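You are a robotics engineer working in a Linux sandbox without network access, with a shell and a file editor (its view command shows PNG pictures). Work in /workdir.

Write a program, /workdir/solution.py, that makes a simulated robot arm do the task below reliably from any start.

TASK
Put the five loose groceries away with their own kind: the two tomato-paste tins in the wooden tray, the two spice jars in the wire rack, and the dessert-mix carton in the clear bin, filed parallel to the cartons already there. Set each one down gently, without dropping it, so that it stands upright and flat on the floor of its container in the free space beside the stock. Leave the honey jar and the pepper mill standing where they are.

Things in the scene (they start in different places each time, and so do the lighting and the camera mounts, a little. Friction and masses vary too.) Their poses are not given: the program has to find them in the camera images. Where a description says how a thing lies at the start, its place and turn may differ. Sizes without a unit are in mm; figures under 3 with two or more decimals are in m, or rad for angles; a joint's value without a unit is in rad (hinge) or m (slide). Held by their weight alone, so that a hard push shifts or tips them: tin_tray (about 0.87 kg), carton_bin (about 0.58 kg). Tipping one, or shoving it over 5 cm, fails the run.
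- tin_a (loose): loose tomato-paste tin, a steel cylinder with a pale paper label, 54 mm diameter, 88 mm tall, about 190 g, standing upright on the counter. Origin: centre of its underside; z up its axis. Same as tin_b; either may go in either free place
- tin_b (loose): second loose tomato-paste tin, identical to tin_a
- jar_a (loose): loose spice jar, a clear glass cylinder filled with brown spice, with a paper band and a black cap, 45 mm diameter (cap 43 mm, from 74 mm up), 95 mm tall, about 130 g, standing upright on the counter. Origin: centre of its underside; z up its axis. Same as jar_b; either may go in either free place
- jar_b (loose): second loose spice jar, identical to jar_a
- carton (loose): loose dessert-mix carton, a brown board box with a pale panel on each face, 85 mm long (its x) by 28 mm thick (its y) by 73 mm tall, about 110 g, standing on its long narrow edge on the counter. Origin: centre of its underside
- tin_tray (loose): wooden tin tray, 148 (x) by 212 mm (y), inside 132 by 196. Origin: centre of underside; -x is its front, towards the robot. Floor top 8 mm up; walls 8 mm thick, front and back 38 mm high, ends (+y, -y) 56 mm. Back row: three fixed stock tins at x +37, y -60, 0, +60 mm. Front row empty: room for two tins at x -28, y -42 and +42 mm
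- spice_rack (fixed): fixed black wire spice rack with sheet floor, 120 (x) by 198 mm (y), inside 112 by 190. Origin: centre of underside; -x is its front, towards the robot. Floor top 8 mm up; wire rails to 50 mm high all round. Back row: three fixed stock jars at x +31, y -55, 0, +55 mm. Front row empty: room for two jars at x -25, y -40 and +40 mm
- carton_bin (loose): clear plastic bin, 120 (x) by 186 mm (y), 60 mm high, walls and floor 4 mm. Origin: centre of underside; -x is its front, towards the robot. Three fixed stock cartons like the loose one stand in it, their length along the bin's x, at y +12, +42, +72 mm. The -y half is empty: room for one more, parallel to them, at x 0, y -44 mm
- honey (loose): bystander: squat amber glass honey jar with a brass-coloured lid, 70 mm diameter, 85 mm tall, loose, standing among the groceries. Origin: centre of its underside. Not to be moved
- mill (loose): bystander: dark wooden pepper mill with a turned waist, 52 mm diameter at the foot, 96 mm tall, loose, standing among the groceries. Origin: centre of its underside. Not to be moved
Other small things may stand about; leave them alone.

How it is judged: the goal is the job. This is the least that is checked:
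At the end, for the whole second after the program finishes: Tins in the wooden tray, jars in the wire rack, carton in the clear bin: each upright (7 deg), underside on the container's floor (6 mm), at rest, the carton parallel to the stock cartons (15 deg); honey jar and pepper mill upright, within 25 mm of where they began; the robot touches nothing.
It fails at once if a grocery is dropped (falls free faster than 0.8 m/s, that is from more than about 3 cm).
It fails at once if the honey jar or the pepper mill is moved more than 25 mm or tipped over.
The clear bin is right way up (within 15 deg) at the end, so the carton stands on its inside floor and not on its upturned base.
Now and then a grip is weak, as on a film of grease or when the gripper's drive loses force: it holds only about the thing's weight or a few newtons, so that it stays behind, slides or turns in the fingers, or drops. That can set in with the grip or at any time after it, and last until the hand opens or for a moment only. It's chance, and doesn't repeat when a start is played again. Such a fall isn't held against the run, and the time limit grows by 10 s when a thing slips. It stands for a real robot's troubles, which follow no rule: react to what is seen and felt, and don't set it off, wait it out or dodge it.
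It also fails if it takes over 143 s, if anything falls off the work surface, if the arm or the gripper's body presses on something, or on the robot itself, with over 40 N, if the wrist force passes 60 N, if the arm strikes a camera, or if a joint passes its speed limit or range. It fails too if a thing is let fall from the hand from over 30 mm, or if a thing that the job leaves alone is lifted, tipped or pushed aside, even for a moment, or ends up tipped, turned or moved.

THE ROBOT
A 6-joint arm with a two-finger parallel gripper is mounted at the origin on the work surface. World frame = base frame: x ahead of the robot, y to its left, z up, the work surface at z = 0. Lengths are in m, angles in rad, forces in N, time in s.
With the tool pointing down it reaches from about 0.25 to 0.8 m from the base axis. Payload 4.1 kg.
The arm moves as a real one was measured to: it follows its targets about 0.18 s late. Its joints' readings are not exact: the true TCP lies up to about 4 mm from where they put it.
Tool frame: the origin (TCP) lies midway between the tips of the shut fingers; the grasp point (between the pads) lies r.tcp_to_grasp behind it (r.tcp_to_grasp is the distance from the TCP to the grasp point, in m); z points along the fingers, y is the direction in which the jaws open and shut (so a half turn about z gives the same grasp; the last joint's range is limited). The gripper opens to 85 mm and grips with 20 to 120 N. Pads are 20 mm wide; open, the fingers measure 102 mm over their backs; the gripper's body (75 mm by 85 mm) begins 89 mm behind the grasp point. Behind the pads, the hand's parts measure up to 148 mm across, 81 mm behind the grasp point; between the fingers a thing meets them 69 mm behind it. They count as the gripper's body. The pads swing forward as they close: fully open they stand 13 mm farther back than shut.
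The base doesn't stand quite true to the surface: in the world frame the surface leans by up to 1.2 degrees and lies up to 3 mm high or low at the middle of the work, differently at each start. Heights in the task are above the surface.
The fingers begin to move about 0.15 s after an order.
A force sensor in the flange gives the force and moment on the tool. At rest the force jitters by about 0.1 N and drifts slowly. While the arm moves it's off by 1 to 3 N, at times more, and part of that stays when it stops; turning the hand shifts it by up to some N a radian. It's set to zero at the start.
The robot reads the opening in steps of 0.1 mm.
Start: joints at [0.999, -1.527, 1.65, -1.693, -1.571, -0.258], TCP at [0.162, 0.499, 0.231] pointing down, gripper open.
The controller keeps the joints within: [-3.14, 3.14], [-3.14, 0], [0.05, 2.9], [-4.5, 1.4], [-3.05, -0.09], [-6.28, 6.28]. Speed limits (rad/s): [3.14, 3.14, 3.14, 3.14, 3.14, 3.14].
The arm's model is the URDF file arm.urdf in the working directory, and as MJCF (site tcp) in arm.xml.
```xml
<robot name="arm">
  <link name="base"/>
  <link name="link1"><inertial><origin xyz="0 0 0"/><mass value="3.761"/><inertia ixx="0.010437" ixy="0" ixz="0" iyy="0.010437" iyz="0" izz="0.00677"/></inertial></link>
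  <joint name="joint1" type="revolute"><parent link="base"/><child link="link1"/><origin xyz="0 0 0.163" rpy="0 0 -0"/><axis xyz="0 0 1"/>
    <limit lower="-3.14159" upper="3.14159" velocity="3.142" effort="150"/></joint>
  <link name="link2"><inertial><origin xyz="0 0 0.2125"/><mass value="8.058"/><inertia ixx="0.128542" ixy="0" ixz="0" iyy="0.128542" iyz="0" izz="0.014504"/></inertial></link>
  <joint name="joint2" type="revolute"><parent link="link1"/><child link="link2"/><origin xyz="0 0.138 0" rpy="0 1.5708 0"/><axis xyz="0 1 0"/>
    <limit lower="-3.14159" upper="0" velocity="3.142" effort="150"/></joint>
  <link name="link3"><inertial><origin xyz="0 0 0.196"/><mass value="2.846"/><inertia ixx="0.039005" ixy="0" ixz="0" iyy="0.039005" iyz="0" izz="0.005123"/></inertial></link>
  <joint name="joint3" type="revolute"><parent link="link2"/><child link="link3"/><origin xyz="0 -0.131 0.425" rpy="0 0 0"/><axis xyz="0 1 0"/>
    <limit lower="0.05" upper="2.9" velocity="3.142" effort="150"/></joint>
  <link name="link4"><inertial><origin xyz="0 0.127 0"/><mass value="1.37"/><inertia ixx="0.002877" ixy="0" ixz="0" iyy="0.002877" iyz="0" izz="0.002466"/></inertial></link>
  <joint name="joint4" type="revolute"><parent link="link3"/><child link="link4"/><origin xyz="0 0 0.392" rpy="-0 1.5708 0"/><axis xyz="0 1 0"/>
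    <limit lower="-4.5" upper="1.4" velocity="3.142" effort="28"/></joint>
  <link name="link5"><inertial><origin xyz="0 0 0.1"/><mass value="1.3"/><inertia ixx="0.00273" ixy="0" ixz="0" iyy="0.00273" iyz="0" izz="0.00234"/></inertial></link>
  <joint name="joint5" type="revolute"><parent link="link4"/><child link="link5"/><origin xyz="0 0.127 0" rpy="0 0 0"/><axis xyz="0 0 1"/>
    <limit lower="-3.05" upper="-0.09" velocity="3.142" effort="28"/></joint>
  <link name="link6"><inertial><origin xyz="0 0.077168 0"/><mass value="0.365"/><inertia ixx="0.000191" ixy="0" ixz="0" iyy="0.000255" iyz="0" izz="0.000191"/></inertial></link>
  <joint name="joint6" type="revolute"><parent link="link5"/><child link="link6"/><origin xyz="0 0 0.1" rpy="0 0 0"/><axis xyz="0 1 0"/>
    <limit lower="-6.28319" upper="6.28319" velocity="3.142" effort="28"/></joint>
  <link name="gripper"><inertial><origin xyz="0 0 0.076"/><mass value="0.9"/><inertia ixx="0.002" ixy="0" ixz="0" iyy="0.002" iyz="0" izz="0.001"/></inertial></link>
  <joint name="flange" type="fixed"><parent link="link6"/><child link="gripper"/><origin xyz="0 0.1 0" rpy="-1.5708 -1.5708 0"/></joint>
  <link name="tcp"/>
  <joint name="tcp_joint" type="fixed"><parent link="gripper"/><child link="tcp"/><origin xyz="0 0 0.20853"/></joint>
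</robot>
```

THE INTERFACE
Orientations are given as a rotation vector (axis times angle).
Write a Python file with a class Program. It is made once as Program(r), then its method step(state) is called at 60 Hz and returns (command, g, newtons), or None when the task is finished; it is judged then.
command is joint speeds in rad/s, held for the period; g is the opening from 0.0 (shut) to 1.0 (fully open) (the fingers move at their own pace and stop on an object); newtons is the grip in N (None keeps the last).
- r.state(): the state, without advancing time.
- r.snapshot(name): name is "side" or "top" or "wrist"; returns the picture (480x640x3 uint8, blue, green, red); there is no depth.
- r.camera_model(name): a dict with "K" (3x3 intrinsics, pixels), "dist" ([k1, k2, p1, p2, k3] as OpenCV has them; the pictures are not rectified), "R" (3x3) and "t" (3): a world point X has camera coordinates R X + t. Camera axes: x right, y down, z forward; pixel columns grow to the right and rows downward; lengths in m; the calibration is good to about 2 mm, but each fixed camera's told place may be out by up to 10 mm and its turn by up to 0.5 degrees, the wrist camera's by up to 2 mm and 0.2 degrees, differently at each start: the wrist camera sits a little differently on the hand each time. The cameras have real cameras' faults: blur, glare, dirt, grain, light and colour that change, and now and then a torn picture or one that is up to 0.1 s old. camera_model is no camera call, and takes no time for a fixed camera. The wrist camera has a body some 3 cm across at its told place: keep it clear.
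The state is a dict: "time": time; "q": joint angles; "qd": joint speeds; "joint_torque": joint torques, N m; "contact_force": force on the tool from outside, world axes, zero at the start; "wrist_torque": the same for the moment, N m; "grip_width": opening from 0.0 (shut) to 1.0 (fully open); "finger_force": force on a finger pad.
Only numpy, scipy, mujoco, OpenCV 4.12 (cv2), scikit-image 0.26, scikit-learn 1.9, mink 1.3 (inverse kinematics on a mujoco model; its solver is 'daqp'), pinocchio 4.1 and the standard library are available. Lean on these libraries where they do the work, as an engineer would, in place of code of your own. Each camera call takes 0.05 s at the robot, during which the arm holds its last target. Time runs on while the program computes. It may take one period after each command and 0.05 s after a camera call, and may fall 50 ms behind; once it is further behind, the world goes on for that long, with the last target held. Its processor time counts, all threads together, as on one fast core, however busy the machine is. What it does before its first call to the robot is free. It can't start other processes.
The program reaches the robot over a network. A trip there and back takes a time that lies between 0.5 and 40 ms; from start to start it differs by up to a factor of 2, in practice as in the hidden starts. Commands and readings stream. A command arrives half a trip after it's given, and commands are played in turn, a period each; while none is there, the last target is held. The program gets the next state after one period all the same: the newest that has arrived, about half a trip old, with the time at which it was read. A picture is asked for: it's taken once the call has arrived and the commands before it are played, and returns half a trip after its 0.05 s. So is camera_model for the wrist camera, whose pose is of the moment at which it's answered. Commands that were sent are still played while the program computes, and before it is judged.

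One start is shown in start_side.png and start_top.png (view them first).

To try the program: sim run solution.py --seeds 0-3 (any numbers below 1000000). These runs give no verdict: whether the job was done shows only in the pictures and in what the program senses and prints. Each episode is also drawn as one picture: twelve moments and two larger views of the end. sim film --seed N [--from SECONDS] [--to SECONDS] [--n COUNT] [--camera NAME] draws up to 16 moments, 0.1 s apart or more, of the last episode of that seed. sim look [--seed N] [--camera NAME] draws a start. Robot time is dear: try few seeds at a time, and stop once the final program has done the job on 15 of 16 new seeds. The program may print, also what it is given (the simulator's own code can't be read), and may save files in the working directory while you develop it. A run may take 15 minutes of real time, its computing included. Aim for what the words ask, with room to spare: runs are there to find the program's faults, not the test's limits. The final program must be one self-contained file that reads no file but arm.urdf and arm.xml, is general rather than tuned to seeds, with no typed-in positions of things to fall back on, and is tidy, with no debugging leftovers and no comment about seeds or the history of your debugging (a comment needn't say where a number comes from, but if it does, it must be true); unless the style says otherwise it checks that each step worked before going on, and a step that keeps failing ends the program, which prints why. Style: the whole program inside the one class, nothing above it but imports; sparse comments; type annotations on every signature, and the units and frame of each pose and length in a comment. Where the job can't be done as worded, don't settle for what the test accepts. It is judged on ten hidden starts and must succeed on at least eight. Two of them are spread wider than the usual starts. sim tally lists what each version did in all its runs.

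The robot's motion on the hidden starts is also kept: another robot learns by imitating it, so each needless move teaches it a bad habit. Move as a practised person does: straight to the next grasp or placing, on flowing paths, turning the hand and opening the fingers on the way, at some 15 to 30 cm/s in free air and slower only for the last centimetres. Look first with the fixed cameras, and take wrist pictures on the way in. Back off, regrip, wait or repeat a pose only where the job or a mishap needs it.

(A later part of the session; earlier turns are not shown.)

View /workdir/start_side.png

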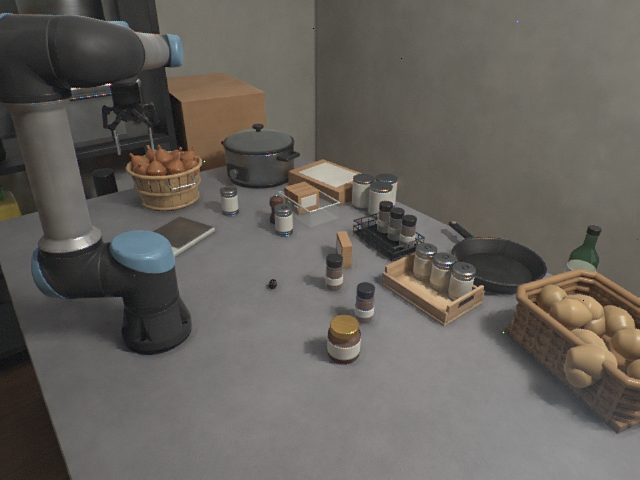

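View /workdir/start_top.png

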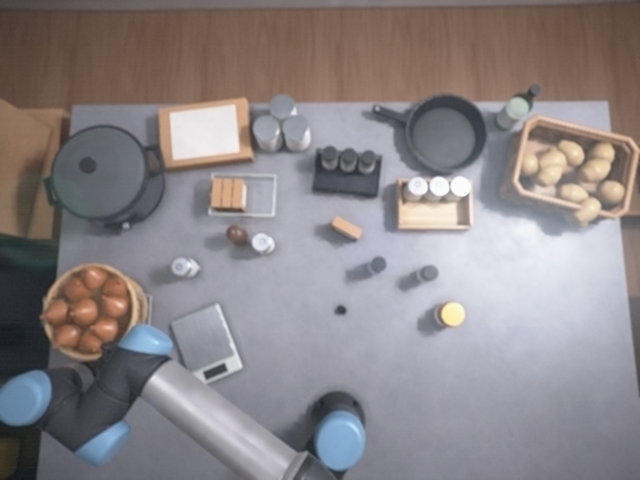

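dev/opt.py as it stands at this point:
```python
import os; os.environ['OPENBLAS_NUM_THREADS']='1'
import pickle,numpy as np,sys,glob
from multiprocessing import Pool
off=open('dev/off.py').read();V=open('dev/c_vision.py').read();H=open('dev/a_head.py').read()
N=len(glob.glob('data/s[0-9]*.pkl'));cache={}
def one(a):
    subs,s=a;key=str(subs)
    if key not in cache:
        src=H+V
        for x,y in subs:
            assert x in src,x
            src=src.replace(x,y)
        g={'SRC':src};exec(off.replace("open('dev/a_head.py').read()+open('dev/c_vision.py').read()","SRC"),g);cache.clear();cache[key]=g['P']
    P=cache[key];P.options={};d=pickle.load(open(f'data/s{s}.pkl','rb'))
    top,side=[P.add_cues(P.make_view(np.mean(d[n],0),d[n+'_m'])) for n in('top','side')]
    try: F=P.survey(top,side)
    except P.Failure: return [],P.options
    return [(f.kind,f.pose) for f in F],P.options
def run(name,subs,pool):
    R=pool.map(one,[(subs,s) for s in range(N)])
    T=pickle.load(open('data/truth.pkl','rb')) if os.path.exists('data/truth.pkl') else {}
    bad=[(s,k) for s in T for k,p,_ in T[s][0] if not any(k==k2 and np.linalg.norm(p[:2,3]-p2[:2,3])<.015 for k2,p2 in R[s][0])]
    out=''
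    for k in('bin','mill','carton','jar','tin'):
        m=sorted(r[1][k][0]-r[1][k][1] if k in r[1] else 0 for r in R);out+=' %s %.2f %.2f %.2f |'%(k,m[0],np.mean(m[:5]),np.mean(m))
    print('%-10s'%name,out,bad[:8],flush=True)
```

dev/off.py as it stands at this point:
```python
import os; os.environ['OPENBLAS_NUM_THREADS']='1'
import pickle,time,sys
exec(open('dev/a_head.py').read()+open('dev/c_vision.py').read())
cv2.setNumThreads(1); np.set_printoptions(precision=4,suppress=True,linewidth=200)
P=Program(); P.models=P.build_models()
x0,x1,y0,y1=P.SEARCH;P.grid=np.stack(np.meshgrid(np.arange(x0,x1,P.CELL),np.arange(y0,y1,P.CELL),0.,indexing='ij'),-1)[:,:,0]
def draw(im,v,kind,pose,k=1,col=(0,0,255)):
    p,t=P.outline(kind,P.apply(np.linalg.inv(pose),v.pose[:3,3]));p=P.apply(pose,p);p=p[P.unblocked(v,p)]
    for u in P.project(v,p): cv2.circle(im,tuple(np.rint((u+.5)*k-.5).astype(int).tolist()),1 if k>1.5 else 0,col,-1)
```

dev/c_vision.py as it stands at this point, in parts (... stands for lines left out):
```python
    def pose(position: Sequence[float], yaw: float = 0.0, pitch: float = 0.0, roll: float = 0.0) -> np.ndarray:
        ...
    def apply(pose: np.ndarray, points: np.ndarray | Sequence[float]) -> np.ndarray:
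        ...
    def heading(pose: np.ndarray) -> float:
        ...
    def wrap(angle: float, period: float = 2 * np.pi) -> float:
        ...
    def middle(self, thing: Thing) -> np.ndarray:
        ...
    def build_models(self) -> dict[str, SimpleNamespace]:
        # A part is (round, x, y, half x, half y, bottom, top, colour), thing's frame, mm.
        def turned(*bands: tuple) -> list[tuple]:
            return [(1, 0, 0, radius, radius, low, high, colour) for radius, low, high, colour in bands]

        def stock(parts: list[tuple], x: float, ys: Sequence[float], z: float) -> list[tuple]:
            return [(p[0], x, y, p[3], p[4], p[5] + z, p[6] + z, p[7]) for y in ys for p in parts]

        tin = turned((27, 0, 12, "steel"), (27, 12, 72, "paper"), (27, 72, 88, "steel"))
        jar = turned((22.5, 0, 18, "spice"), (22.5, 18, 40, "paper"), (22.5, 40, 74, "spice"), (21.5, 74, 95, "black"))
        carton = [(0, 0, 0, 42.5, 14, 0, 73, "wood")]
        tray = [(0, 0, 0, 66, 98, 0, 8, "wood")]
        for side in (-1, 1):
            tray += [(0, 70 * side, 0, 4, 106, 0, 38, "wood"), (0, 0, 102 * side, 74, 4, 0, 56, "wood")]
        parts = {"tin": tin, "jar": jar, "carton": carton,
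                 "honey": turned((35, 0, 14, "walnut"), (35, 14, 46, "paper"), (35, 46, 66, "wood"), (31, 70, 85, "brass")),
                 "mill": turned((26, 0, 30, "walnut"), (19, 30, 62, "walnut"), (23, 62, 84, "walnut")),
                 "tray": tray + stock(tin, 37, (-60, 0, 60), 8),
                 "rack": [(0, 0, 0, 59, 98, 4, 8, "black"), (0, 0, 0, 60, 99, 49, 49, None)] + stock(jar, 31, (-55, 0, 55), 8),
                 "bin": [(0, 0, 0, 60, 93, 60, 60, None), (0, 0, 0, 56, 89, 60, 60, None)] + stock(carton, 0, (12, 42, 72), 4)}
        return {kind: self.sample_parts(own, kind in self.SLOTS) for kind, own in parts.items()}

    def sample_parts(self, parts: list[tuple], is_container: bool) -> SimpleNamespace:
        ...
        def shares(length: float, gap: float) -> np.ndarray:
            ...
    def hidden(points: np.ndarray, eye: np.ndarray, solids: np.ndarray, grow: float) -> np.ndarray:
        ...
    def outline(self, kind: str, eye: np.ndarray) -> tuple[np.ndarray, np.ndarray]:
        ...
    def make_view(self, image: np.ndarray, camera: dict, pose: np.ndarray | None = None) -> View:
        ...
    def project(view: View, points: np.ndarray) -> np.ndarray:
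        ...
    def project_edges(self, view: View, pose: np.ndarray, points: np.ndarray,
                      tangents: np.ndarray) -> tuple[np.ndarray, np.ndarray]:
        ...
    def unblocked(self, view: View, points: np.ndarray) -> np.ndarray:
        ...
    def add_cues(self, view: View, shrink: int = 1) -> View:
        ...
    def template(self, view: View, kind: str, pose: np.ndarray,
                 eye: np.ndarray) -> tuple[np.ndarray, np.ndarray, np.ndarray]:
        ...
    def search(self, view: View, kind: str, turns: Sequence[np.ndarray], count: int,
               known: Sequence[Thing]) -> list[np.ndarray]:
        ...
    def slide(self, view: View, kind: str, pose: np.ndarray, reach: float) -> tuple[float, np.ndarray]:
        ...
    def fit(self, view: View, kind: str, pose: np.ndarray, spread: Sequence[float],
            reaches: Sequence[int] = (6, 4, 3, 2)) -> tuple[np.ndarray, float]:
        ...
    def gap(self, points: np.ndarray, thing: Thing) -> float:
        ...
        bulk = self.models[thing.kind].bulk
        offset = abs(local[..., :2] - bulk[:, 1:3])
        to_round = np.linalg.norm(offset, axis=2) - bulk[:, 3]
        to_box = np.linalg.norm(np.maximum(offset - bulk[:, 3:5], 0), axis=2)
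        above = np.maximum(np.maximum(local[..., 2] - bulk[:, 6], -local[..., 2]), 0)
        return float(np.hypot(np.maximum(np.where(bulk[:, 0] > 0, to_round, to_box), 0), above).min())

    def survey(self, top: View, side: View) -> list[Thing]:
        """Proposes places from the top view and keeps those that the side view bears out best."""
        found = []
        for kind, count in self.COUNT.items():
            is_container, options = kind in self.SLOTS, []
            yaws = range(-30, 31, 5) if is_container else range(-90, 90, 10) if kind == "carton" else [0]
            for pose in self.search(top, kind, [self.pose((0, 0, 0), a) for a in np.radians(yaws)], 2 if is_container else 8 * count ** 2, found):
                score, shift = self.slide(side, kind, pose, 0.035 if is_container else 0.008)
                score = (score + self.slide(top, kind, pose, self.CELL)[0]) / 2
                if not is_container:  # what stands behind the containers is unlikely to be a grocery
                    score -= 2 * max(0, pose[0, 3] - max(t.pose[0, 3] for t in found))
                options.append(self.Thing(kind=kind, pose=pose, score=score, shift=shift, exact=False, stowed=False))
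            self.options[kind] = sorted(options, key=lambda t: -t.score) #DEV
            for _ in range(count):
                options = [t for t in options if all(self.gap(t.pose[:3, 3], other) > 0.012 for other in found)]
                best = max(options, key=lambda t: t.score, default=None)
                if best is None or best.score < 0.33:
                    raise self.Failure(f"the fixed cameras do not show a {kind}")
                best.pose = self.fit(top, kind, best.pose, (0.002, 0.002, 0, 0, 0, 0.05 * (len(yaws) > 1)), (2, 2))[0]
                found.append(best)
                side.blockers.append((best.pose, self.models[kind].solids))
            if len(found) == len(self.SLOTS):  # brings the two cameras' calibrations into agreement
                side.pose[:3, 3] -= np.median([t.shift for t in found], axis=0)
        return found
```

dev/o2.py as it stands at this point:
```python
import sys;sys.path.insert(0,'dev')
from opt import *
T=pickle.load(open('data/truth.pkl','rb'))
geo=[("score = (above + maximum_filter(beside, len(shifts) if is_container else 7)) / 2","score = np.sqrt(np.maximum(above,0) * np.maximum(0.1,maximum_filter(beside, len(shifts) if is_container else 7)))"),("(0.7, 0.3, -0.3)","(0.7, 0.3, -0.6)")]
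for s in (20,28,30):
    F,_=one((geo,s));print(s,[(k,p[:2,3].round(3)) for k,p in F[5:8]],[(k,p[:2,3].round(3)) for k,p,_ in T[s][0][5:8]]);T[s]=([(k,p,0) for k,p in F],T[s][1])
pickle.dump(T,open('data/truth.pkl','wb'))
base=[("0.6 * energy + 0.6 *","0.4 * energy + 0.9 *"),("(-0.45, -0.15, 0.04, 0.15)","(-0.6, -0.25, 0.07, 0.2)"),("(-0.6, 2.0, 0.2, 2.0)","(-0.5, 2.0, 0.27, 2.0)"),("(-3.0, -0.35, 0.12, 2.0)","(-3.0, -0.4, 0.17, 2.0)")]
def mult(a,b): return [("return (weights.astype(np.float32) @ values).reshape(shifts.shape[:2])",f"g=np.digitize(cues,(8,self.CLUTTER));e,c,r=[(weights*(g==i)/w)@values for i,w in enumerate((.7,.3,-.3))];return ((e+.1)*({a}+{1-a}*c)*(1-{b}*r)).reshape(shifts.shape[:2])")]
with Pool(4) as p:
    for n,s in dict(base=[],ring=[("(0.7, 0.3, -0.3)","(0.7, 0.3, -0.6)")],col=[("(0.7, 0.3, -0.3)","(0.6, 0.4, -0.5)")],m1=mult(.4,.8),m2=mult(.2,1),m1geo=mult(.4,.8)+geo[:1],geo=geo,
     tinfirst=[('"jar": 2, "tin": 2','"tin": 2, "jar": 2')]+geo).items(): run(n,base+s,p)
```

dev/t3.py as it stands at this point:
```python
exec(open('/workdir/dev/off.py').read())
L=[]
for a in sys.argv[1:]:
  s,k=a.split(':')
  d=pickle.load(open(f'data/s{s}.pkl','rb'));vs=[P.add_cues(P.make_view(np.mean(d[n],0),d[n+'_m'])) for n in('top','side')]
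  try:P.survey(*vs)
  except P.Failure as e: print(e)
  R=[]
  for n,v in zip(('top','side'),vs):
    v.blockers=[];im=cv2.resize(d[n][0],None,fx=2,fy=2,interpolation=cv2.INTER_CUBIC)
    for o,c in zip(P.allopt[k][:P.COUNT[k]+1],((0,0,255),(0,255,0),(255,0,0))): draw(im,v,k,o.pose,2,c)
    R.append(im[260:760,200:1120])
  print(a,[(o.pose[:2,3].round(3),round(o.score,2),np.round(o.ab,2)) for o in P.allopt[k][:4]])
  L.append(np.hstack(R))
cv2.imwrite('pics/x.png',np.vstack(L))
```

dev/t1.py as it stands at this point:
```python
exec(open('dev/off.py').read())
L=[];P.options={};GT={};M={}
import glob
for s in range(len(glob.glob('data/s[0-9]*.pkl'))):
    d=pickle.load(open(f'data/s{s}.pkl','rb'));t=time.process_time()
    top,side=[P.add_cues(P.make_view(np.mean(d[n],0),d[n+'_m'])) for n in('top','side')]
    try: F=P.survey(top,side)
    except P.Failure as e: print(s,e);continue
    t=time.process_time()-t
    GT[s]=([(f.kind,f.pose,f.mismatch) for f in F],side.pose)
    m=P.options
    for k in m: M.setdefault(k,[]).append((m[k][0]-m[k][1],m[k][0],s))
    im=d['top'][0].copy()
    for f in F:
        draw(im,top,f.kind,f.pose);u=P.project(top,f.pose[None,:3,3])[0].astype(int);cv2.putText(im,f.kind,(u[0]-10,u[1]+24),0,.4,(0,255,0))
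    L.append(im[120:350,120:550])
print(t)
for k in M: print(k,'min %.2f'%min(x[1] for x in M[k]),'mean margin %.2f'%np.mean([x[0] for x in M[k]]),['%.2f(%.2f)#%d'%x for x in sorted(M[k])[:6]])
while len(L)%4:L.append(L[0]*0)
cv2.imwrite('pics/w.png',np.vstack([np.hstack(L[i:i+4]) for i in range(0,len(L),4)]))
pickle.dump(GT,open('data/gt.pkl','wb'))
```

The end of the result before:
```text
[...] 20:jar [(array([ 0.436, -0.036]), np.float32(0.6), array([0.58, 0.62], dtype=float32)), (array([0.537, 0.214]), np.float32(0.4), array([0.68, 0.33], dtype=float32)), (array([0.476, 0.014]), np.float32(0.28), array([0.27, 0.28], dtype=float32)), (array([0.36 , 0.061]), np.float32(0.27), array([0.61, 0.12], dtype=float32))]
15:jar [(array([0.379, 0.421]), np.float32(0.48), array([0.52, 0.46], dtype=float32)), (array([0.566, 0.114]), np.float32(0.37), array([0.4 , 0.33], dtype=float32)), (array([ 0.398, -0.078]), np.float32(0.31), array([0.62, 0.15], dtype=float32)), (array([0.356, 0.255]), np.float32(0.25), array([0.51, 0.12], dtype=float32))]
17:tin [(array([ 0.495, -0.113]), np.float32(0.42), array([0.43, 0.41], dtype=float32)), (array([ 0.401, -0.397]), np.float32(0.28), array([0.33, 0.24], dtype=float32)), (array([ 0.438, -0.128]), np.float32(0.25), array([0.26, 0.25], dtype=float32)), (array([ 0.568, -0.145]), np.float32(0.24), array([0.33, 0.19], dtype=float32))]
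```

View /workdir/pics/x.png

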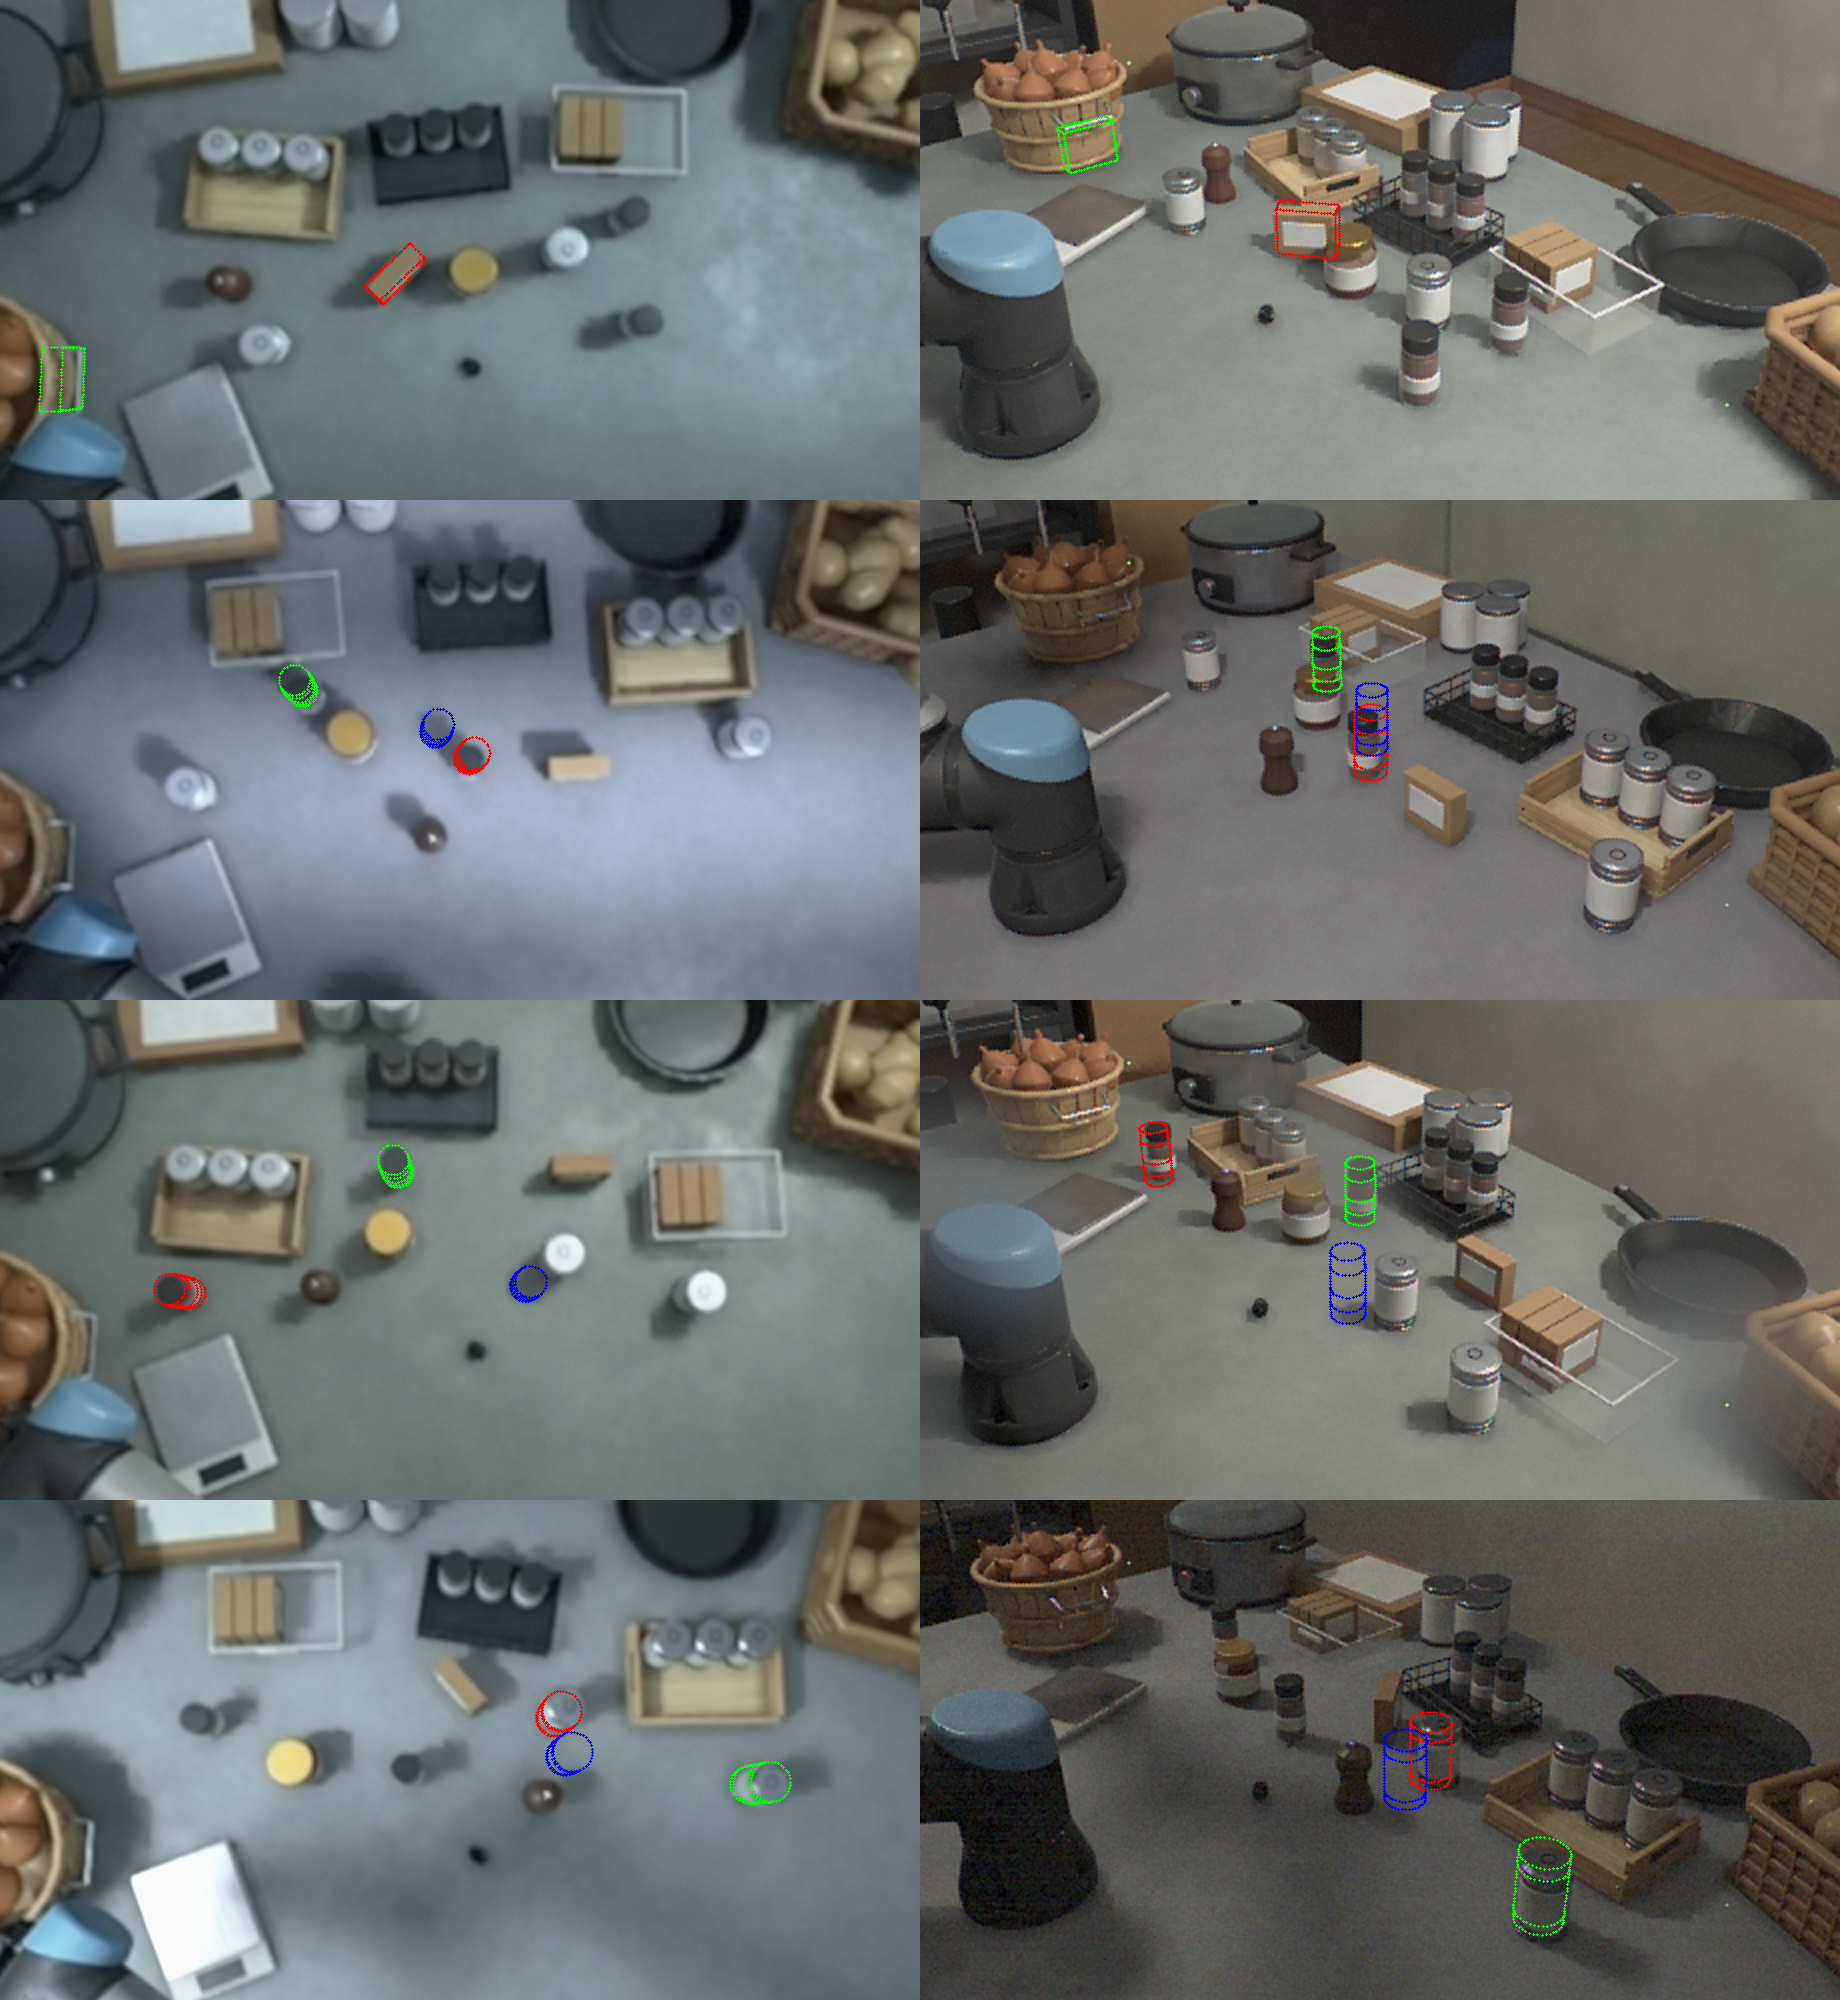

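```bash
cd /workdir; python3 - <<'E'
s=open('dev/c_vision.py').read()
s=s.replace('''carton = [(0, 0, 0, 42.5, 14, 0, 73, "wood")]''','''carton = [(0, 0, 0, 42.5, 14, 0, 73, "wood"), (0, 0, 0, 31, 14.5, 18, 55, "paper")]''')
i=s.index("    def survey")
s=s[:i]+'''    def find(self, top: View, side: View, kind: str, count: int, known: list[Thing]) -> list[Thing]:
        """Proposes places from the top view and keeps those that both fixed views bear out best."""
        is_container, found = kind in self.SLOTS, []
        yaws = range(-30, 31, 5) if is_container else range(-90, 90, 10) if kind == "carton" else [0]
        turns = [self.pose((0, 0, 0), yaw) for yaw in np.radians(yaws)]
        shifts = self.around(0.051 if is_container else 0.021, 0.003)

        def weigh(pose: np.ndarray) -> Program.Thing:
            above, beside = self.match(top, kind, pose, shifts), self.match(side, kind, pose, shifts)
            score = np.sqrt(above * np.maximum(maximum_filter(beside, len(shifts) if is_container else 9), 0.1))
            shift, side_shift = shifts.reshape(-1, 3)[[score.argmax(), beside.argmax()]]
            # What stands far to one side, or behind all the containers, is likely to be kitchenware.
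            remote = max(0, abs(pose[1, 3]) - 0.48)
            if not is_container:
                remote += max(0, pose[0, 3] - max(t.pose[0, 3] for t in known))
            return self.Thing(kind=kind, pose=self.pose(shift) @ pose, score=score.max() - 1.5 * remote,
                              mismatch=side_shift - shift, exact=False, stowed=False)

        poses = self.search(top, kind, turns, 3 if is_container else 6 * self.COUNT[kind] ** 2, known)
        for _ in range(count):
            options = sorted(map(weigh, poses), key=lambda t: -t.score)
            if not options or options[0].score < 0.18:
                raise self.Failure(f"the fixed cameras do not show a {kind}")
            best = options[0]
            best.pose = self.fit(top, kind, best.pose, (0.002, 0.002, 0, 0, 0, 0.05 * (len(yaws) > 1)), (2, 2))[0]
            found.append(best)
            poses = [t.pose for t in options[:8] if self.gap(t.pose[:3, 3], best) > 0.03]
            self.options[kind] = (best.score, max([t.score for t in options if self.gap(t.pose[:3, 3], best) > 0.03] + [0.1])) #DEV
            if not is_container:
                self.explain(top, best)
                self.explain(side, best)
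        return found

    def survey(self, top: View, side: View) -> list[Thing]:
        things = []
        self.options = {} #DEV
        for kind in self.SLOTS:
            things += self.find(top, side, kind, 1, things)
        side.pose[:3, 3] -= np.median([t.mismatch for t in things], axis=0)  # reconciles the calibrations
        for view, container in product((top, side), things):
            self.explain(view, container)
        for kind in list(self.COUNT)[len(things):]:
            things += self.find(top, side, kind, self.COUNT[kind], things)
        return things
'''
open('dev/c_vision.py','w').write(s)
E
cat > dev/o3.py <<'E'
import sys;sys.path.insert(0,'dev')
from opt import *
with Pool(4) as p:
    run('base',[],p); run('tinfirst',[('"jar": 2, "tin": 2','"tin": 2, "jar": 2')],p)
E
python3 dev/o3.py
cat > dev/t4.py <<'E'
exec(open('/workdir/dev/off.py').read())
m=mujoco.MjModel.from_xml_path('arm.xml');D=mujoco.MjData(m)
def fk(q):
    D.qpos[:]=q;mujoco.mj_kinematics(m,D);T=np.eye(4);T[:3,:3]=D.site_xmat[0].reshape(3,3);T[:3,3]=D.site_xpos[0];return T
L=[]
for s in (10,11):
    d,log,pics=pickle.load(open(f'data/scan{s}.pkl','rb'))
    F=P.survey(*[P.add_cues(P.make_view(*d[n])) for n in('top','side')])
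    mount=np.linalg.inv(fk(log[0][0]['q']))@P.make_view(*d['wrist']).pose
    S=sorted([l[0] for l in log]+[p[1] for p in pics],key=lambda a:a['time']);ts=[a['time'] for a in S];Q=np.array([a['q'] for a in S])
    at=lambda t:fk([np.interp(t,ts,Q[:,i]) for i in range(6)])
    R={}
    for n,(t0,st,im) in enumerate(pics):
        T=at(st['time']);vel=((T@mount)-(at(st['time']-.05)@mount))[:3,3]/.05
        t=time.process_time();v=P.add_cues(P.make_view(im,d['wrist'][1],T@mount),2);t=time.process_time()-t
        h=st['grip_width']*.0425
        hand=np.array([(0,0,0,.038,.075,-.2,-.085)]+[x for k in(-1,1) for x in((0,0,k*(h+.005),.012,.007,-.06,0),(0,0,k*(h+.02),.02,.03,-.1,-.045))])
        v.blockers=[(T,hand)];o=im.copy()
        for i,f in enumerate(F):
            if f.kind in('mill','honey') or P.unblocked(v,P.apply(f.pose,P.models[f.kind].edges)).mean()<.7: continue
            t2=time.process_time();sh=P.around(.03,.0015);sc=P.match(v,f.kind,f.pose,sh);p=P.pose(sh.reshape(-1,3)[sc.argmax()])@f.pose;t3=time.process_time()
            p,sup=P.fit(v,f.kind,p,(.005,.005,.008,.005,.005,.08*(f.kind not in('tin','jar'))))
            R.setdefault(i,[]).append('%2d %s v %s yaw %.3f sc %.2f sup %.2f ms %d %d %d'%(n,(p-f.pose)[:3,3]*1000,vel,P.heading(p),sc.max(),sup,t*1e3,(t3-t2)*1e3,(time.process_time()-t3)*1e3));draw(o,v,f.kind,p)
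            np.set_printoptions(precision=2)
        if n%8 in(1,7):L.append(o)
    for i in R: print(s,F[i].kind,F[i].pose[:2,3]);print('\n'.join(R[i]))
cv2.imwrite('pics/w.png',np.vstack([np.hstack(L[i:i+3]) for i in range(0,12,3)]))
E
python3 dev/t4.py
```

```text
base        bin 0.14 0.22 0.33 | mill 0.11 0.15 0.31 | carton 0.11 0.20 0.38 | jar 0.04 0.05 0.17 | tin 0.11 0.14 0.23 | []
tinfirst    bin 0.14 0.22 0.33 | mill 0.11 0.15 0.31 | carton 0.11 0.20 0.38 | jar 0.04 0.07 0.19 | tin 0.07 0.12 0.22 | []
10 jar [0.53 0.23]
 0 [ -7.424  -14.7891  -0.2609] v [ 0.2354 -0.2251 -0.0375] yaw -0.000 sc 0.32 sup 0.44 ms 13 3 9
 1 [  8.27 -23.9  -17.08] v [ 0.17 -0.18 -0.03] yaw 0.000 sc 0.55 sup 0.49 ms 14 4 10
 2 [ 4.74 -9.2  -1.57] v [ 0.05 -0.06 -0.01] yaw 0.000 sc 0.73 sup 0.58 ms 13 3 10
 3 [  2.29  -4.26 -16.5 ] v [ 0. -0.  0.] yaw -0.000 sc 0.74 sup 0.61 ms 13 3 8
 4 [  1.3  -13.97 -12.15] v [-0.   -0.26 -0.  ] yaw 0.000 sc 0.56 sup 0.59 ms 12 3 8
 5 [  1.67  -4.12 -13.12] v [-0.   -0.21 -0.  ] yaw -0.000 sc 0.62 sup 0.75 ms 12 3 7
 6 [  1.77   5.17 -11.57] v [-0.   -0.08 -0.  ] yaw 0.000 sc 0.69 sup 0.79 ms 13 3 8
 7 [  2.04  11.29 -12.18] v [-0. -0.  0.] yaw 0.000 sc 0.42 sup 0.83 ms 14 3 8
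10 tin [0.45 0.11]
 1 [ 5.11 -0.65  6.33] v [ 0.17 -0.18 -0.03] yaw 0.000 sc 0.75 sup 0.91 ms 14 3 9
 2 [ 5.53  2.56 -5.02] v [ 0.05 -0.06 -0.01] yaw -0.000 sc 0.71 sup 0.75 ms 13 3 10
 3 [ 5.07  5.77 -3.44] v [ 0. -0.  0.] yaw -0.000 sc 0.69 sup 0.80 ms 13 2 7
 4 [  6.   -14.17  -9.74] v [-0.   -0.26 -0.  ] yaw -0.000 sc 0.66 sup 0.59 ms 12 2 6
 5 [ 6.09 -3.48  2.71] v [-0.   -0.21 -0.  ] yaw 0.000 sc 0.54 sup 0.62 ms 12 3 7
 6 [ 4.79  3.9  -1.39] v [-0.   -0.08 -0.  ] yaw 0.000 sc 0.59 sup 0.66 ms 13 3 9
 7 [5.49 7.21 0.71] v [-0. -0.  0.] yaw 0.000 sc 0.60 sup 0.78 ms 14 3 9
 8 [ 6.63 -1.47 -8.2 ] v [-0.   -0.26  0.  ] yaw -0.000 sc 0.59 sup 0.72 ms 14 3 9
10 tin [0.56 0.  ]
 4 [ -1.97 -14.99   1.86] v [-0.   -0.26 -0.  ] yaw -0.000 sc 0.76 sup 0.76 ms 12 2 7
 5 [ -1.2  -10.48   1.41] v [-0.   -0.21 -0.  ] yaw -0.000 sc 0.66 sup 0.85 ms 12 2 7
 6 [ 0.27 -2.62 -5.04] v [-0.   -0.08 -0.  ] yaw -0.000 sc 0.69 sup 0.77 ms 13 4 9
 7 [-0.84  2.42  4.16] v [-0. -0.  0.] yaw 0.000 sc 0.60 sup 0.86 ms 14 3 8
 8 [ -1.01 -13.76   2.01] v [-0.   -0.26  0.  ] yaw -0.000 sc 0.67 sup 0.72 ms 14 3 9
 9 [ -1.69 -16.24   6.26] v [-0.   -0.21 -0.  ] yaw -0.000 sc 0.57 sup 0.79 ms 14 3 9
12 [ 18.13  11.12 -13.32] v [ 0.24 -0.    0.02] yaw 0.000 sc 0.37 sup 0.67 ms 13 3 8
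13 [12.62  7.49 -9.62] v [0.19 0.   0.01] yaw -0.000 sc 0.53 sup 0.73 ms 14 3 8
14 [  4.54   8.99 -10.81] v [0.1  0.   0.01] yaw -0.000 sc 0.61 sup 0.71 ms 14 3 8
15 [-0.47  6.57 -8.49] v [0. 0. 0.] yaw -0.000 sc 0.57 sup 0.74 ms 14 3 8
16 [ 0.93 16.26 -0.76] v [ 0.02  0.26 -0.  ] yaw -0.000 sc 0.55 sup 0.67 ms 14 3 8
17 [ -2.21  14.18 -16.  ] v [0.02 0.21 0.  ] yaw 0.000 sc 0.49 sup 0.58 ms 14 3 9
20 [-0.88 18.53  8.97] v [-0.02  0.26  0.  ] yaw 0.000 sc 0.68 sup 0.83 ms 14 3 8
21 [-2.61 12.69 -3.97] v [-0.02  0.21  0.  ] yaw 0.000 sc 0.69 sup 0.77 ms 14 3 8
10 jar [ 0.55 -0.1 ]
 5 [ -2.94 -14.71 -18.96] v [-0.   -0.21 -0.  ] yaw 0.000 sc 0.53 sup 0.61 ms 12 3 8
 6 [ -3.17  -3.84 -15.64] v [-0.   -0.08 -0.  ] yaw 0.000 sc 0.54 sup 0.65 ms 13 3 8
 7 [ -4.64   1.41 -14.24] v [-0. -0.  0.] yaw 0.000 sc 0.55 sup 0.60 ms 14 4 9
 8 [ 2.53 -7.97 -7.1 ] v [-0.   -0.26  0.  ] yaw 0.000 sc 0.61 sup 0.58 ms 14 3 9
 9 [ -2.48  -4.15 -13.68] v [-0.   -0.21 -0.  ] yaw -0.000 sc 0.63 sup 0.71 ms 14 3 9
10 [ -2.63   7.09 -12.31] v [-0.   -0.08 -0.  ] yaw 0.000 sc 0.57 sup 0.78 ms 14 3 10
11 [ -2.63  12.89 -11.94] v [-0. -0.  0.] yaw -0.000 sc 0.56 sup 0.78 ms 13 3 9
12 [ 11.04  13.38 -11.61] v [ 0.24 -0.    0.02] yaw -0.000 sc 0.61 sup 0.71 ms 13 3 9
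13 [  4.93  14.   -12.99] v [0.19 0.   0.01] yaw 0.000 sc 0.66 sup 0.75 ms 14 4 10
14 [ -3.41  13.03 -11.5 ] v [0.1  0.   0.01] yaw 0.000 sc 0.76 sup 0.83 ms 14 3 9
15 [-8.14 11.25 -7.21] v [0. 0. 0.] yaw 0.000 sc 0.69 sup 0.84 ms 14 3 8
10 carton [ 0.44 -0.32]
 8 [  1.09 -19.14 -12.99] v [-0.   -0.26  0.  ] yaw -1.621 sc 0.61 sup 0.88 ms 14 3 10
 9 [  1.46 -17.17  -8.31] v [-0.   -0.21 -0.  ] yaw -1.605 sc 0.64 sup 0.97 ms 14 3 11
10 [ 1.91 -8.01 -6.42] v [-0.   -0.08 -0.  ] yaw -1.600 sc 0.65 sup 0.95 ms 14 3 10
11 [ 1.97 -3.19 -5.75] v [-0. -0.  0.] yaw -1.599 sc 0.68 sup 0.94 ms 13 3 10
10 rack [ 0.59 -0.29]
12 [20.41  1.5  -1.65] v [ 0.24 -0.    0.02] yaw 0.089 sc 0.41 sup 0.71 ms 13 9 18
13 [16.55  2.06 -0.78] v [0.19 0.   0.01] yaw 0.087 sc 0.52 sup 0.71 ms 14 7 18
14 [10.81  2.29 -2.66] v [0.1  0.   0.01] yaw 0.088 sc 0.49 sup 0.60 ms 14 8 18
15 [ 5.08  1.95 -2.48] v [0. 0. 0.] yaw 0.085 sc 0.46 sup 0.80 ms 14 8 17
16 [ 6.65 17.73 -4.33] v [ 0.02  0.26 -0.  ] yaw 0.099 sc 0.45 sup 0.65 ms 14 7 17
10 bin [0.57 0.37]
21 [ 1.55 17.58  7.97] v [-0.02  0.21  0.  ] yaw -0.009 sc 0.71 sup 0.84 ms 14 5 14
22 [ 0.56 14.53 -0.04] v [-0.01  0.08 -0.  ] yaw -0.025 sc 0.78 sup 0.71 ms 14 6 14
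23 [2.12 9.05 1.51] v [-0.  0.  0.] yaw -0.010 sc 0.79 sup 0.74 ms 14 5 14
11 bin [0.5  0.27]
 0 [ 13.22 -18.3   -9.62] v [ 0.24 -0.23 -0.04] yaw -0.031 sc 0.45 sup 0.51 ms 15 5 14
 1 [10.   -6.48  2.57] v [ 0.17 -0.19 -0.03] yaw -0.053 sc 0.52 sup 0.64 ms 15 7 16
 2 [ 6.54  2.17 -0.65] v [ 0.05 -0.06 -0.01] yaw -0.009 sc 0.75 sup 0.68 ms 15 5 14
 3 [3.59 7.19 1.98] v [-0.  0. -0.] yaw -0.005 sc 0.86 sup 0.74 ms 14 5 15
 4 [ 2.19 -9.9   2.67] v [-0.   -0.26 -0.  ] yaw -0.016 sc 0.69 sup 0.59 ms 16 5 14
11 jar [0.49 0.47]
 1 [ 20.87 -21.96   3.41] v [ 0.17 -0.19 -0.03] yaw 0.000 sc 0.33 sup 0.41 ms 15 3 8
 2 [ 16.33   6.57 -12.12] v [ 0.05 -0.06 -0.01] yaw -0.000 sc 0.61 sup 0.64 ms 15 3 9
 3 [10.6   9.44 -9.09] v [-0.  0. -0.] yaw 0.000 sc 0.68 sup 0.72 ms 14 3 9
11 tin [0.46 0.06]
 2 [18.06  0.27 13.86] v [ 0.05 -0.06 -0.01] yaw -0.000 sc 0.48 sup 0.63 ms 15 3 9
 3 [18.08  4.06 -0.39] v [-0.  0. -0.] yaw -0.000 sc 0.52 sup 0.84 ms 14 3 9
 4 [ 18.61 -11.07   1.64] v [-0.   -0.26 -0.  ] yaw -0.000 sc 0.60 sup 0.78 ms 16 3 9
 5 [ 9.1   8.19 -6.3 ] v [-0.   -0.21 -0.  ] yaw -0.000 sc 0.58 sup 0.29 ms 14 3 6
 6 [ 21.29  -3.11 -12.82] v [-0.   -0.08 -0.  ] yaw -0.000 sc 0.68 sup 0.83 ms 15 3 8
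 7 [18.79  0.83  7.22] v [-0.  0. -0.] yaw -0.000 sc 0.68 sup 0.85 ms 14 3 8
 8 [ 20.33 -15.7   -2.63] v [-0.   -0.26  0.  ] yaw -0.000 sc 0.58 sup 0.74 ms 14 3 9
 9 [ 20.8  -13.57   0.63] v [-0.   -0.21 -0.  ] yaw 0.000 sc 0.36 sup 0.89 ms 14 3 9
11 carton [ 0.53 -0.06]
 4 [  8.09 -14.6   -5.77] v [-0.   -0.26 -0.  ] yaw 0.081 sc 0.60 sup 0.84 ms 16 3 10
 5 [  8.19 -10.68  -5.41] v [-0.   -0.21 -0.  ] yaw 0.091 sc 0.74 sup 0.91 ms 14 3 10
 6 [ 8.52 -3.02 -3.95] v [-0.   -0.08 -0.  ] yaw 0.100 sc 0.76 sup 0.93 ms 15 3 11
 7 [ 8.73  2.06 -3.79] v [-0.  0. -0.] yaw 0.108 sc 0.63 sup 0.97 ms 14 3 10
 8 [  9.85 -13.99  -3.66] v [-0.   -0.26  0.  ] yaw 0.092 sc 0.55 sup 0.83 ms 14 4 10
 9 [10.49 -8.27 -4.53] v [-0.   -0.21 -0.  ] yaw 0.102 sc 0.56 sup 0.93 ms 14 3 11
10 [10.6  -1.21 -3.92] v [-0.   -0.08 -0.  ] yaw 0.109 sc 0.53 sup 0.84 ms 14 3 11
11 [10.58  3.77 -3.3 ] v [-0. -0. -0.] yaw 0.117 sc 0.50 sup 0.83 ms 14 4 11
12 [24.71  2.52  0.44] v [ 0.24 -0.    0.02] yaw 0.116 sc 0.39 sup 0.64 ms 15 3 10
13 [19.81  3.47 -1.57] v [ 0.19 -0.    0.02] yaw 0.116 sc 0.40 sup 0.72 ms 15 3 10
11 jar [ 0.43 -0.1 ]
 4 [-0.08 -3.37  2.16] v [-0.   -0.26 -0.  ] yaw -0.000 sc 0.38 sup 0.72 ms 16 3 8
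 5 [ -1.81  -8.69 -16.24] v [-0.   -0.21 -0.  ] yaw 0.000 sc 0.56 sup 0.75 ms 14 3 9
 6 [ -1.03  -0.34 -15.34] v [-0.   -0.08 -0.  ] yaw 0.000 sc 0.58 sup 0.82 ms 15 3 9
 7 [ -0.6    5.76 -12.1 ] v [-0.  0. -0.] yaw -0.000 sc 0.55 sup 0.87 ms 14 3 9
 8 [ -4.44  -6.25 -15.88] v [-0.   -0.26  0.  ] yaw -0.000 sc 0.62 sup 0.71 ms 14 3 9
 9 [ -0.23   2.97 -18.75] v [-0.   -0.21 -0.  ] yaw 0.000 sc 0.53 sup 0.73 ms 14 3 9
10 [ -0.04  10.57 -15.32] v [-0.   -0.08 -0.  ] yaw -0.000 sc 0.56 sup 0.77 ms 14 3 9
11 [  0.21  14.74 -13.77] v [-0. -0. -0.] yaw -0.000 sc 0.59 sup 0.80 ms 14 3 9
11 tray [ 0.49 -0.33]
 9 [ 11.53 -12.05  -1.34] v [-0.   -0.21 -0.  ] yaw -0.109 sc 0.52 sup 0.79 ms 14 11 22
10 [11.88 -5.6   0.05] v [-0.   -0.08 -0.  ] yaw -0.108 sc 0.62 sup 0.80 ms 14 11 23
11 [12.05 -0.19  1.38] v [-0. -0. -0.] yaw -0.106 sc 0.57 sup 0.81 ms 14 12 23
12 [27.13  0.22  3.22] v [ 0.24 -0.    0.02] yaw -0.094 sc 0.42 sup 0.56 ms 15 11 19
11 rack [0.64 0.09]
16 [13.69 20.12 -4.09] v [ 0.02  0.26 -0.  ] yaw -0.080 sc 0.49 sup 0.72 ms 16 8 15
17 [13.06 14.03 -2.96] v [ 0.02  0.21 -0.  ] yaw -0.081 sc 0.60 sup 0.68 ms 15 8 18
18 [11.56  5.84 -1.11] v [0.01 0.08 0.  ] yaw -0.090 sc 0.57 sup 0.71 ms 14 8 18
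19 [11.26  1.68 -1.16] v [ 0. -0.  0.] yaw -0.086 sc 0.59 sup 0.79 ms 13 8 18
20 [ 9.17 22.06 -0.76] v [-0.02  0.26  0.  ] yaw -0.092 sc 0.39 sup 0.57 ms 15 9 19
21 [ 9.29 15.28 -1.64] v [-0.02  0.21 -0.  ] yaw -0.083 sc 0.41 sup 0.68 ms 14 8 19
22 [10.33  6.86 -4.04] v [-0.01  0.08 -0.  ] yaw -0.085 sc 0.41 sup 0.77 ms 15 9 19
23 [10.87  0.98 -3.61] v [-0.  0.  0.] yaw -0.087 sc 0.44 sup 0.79 ms 15 8 17
```

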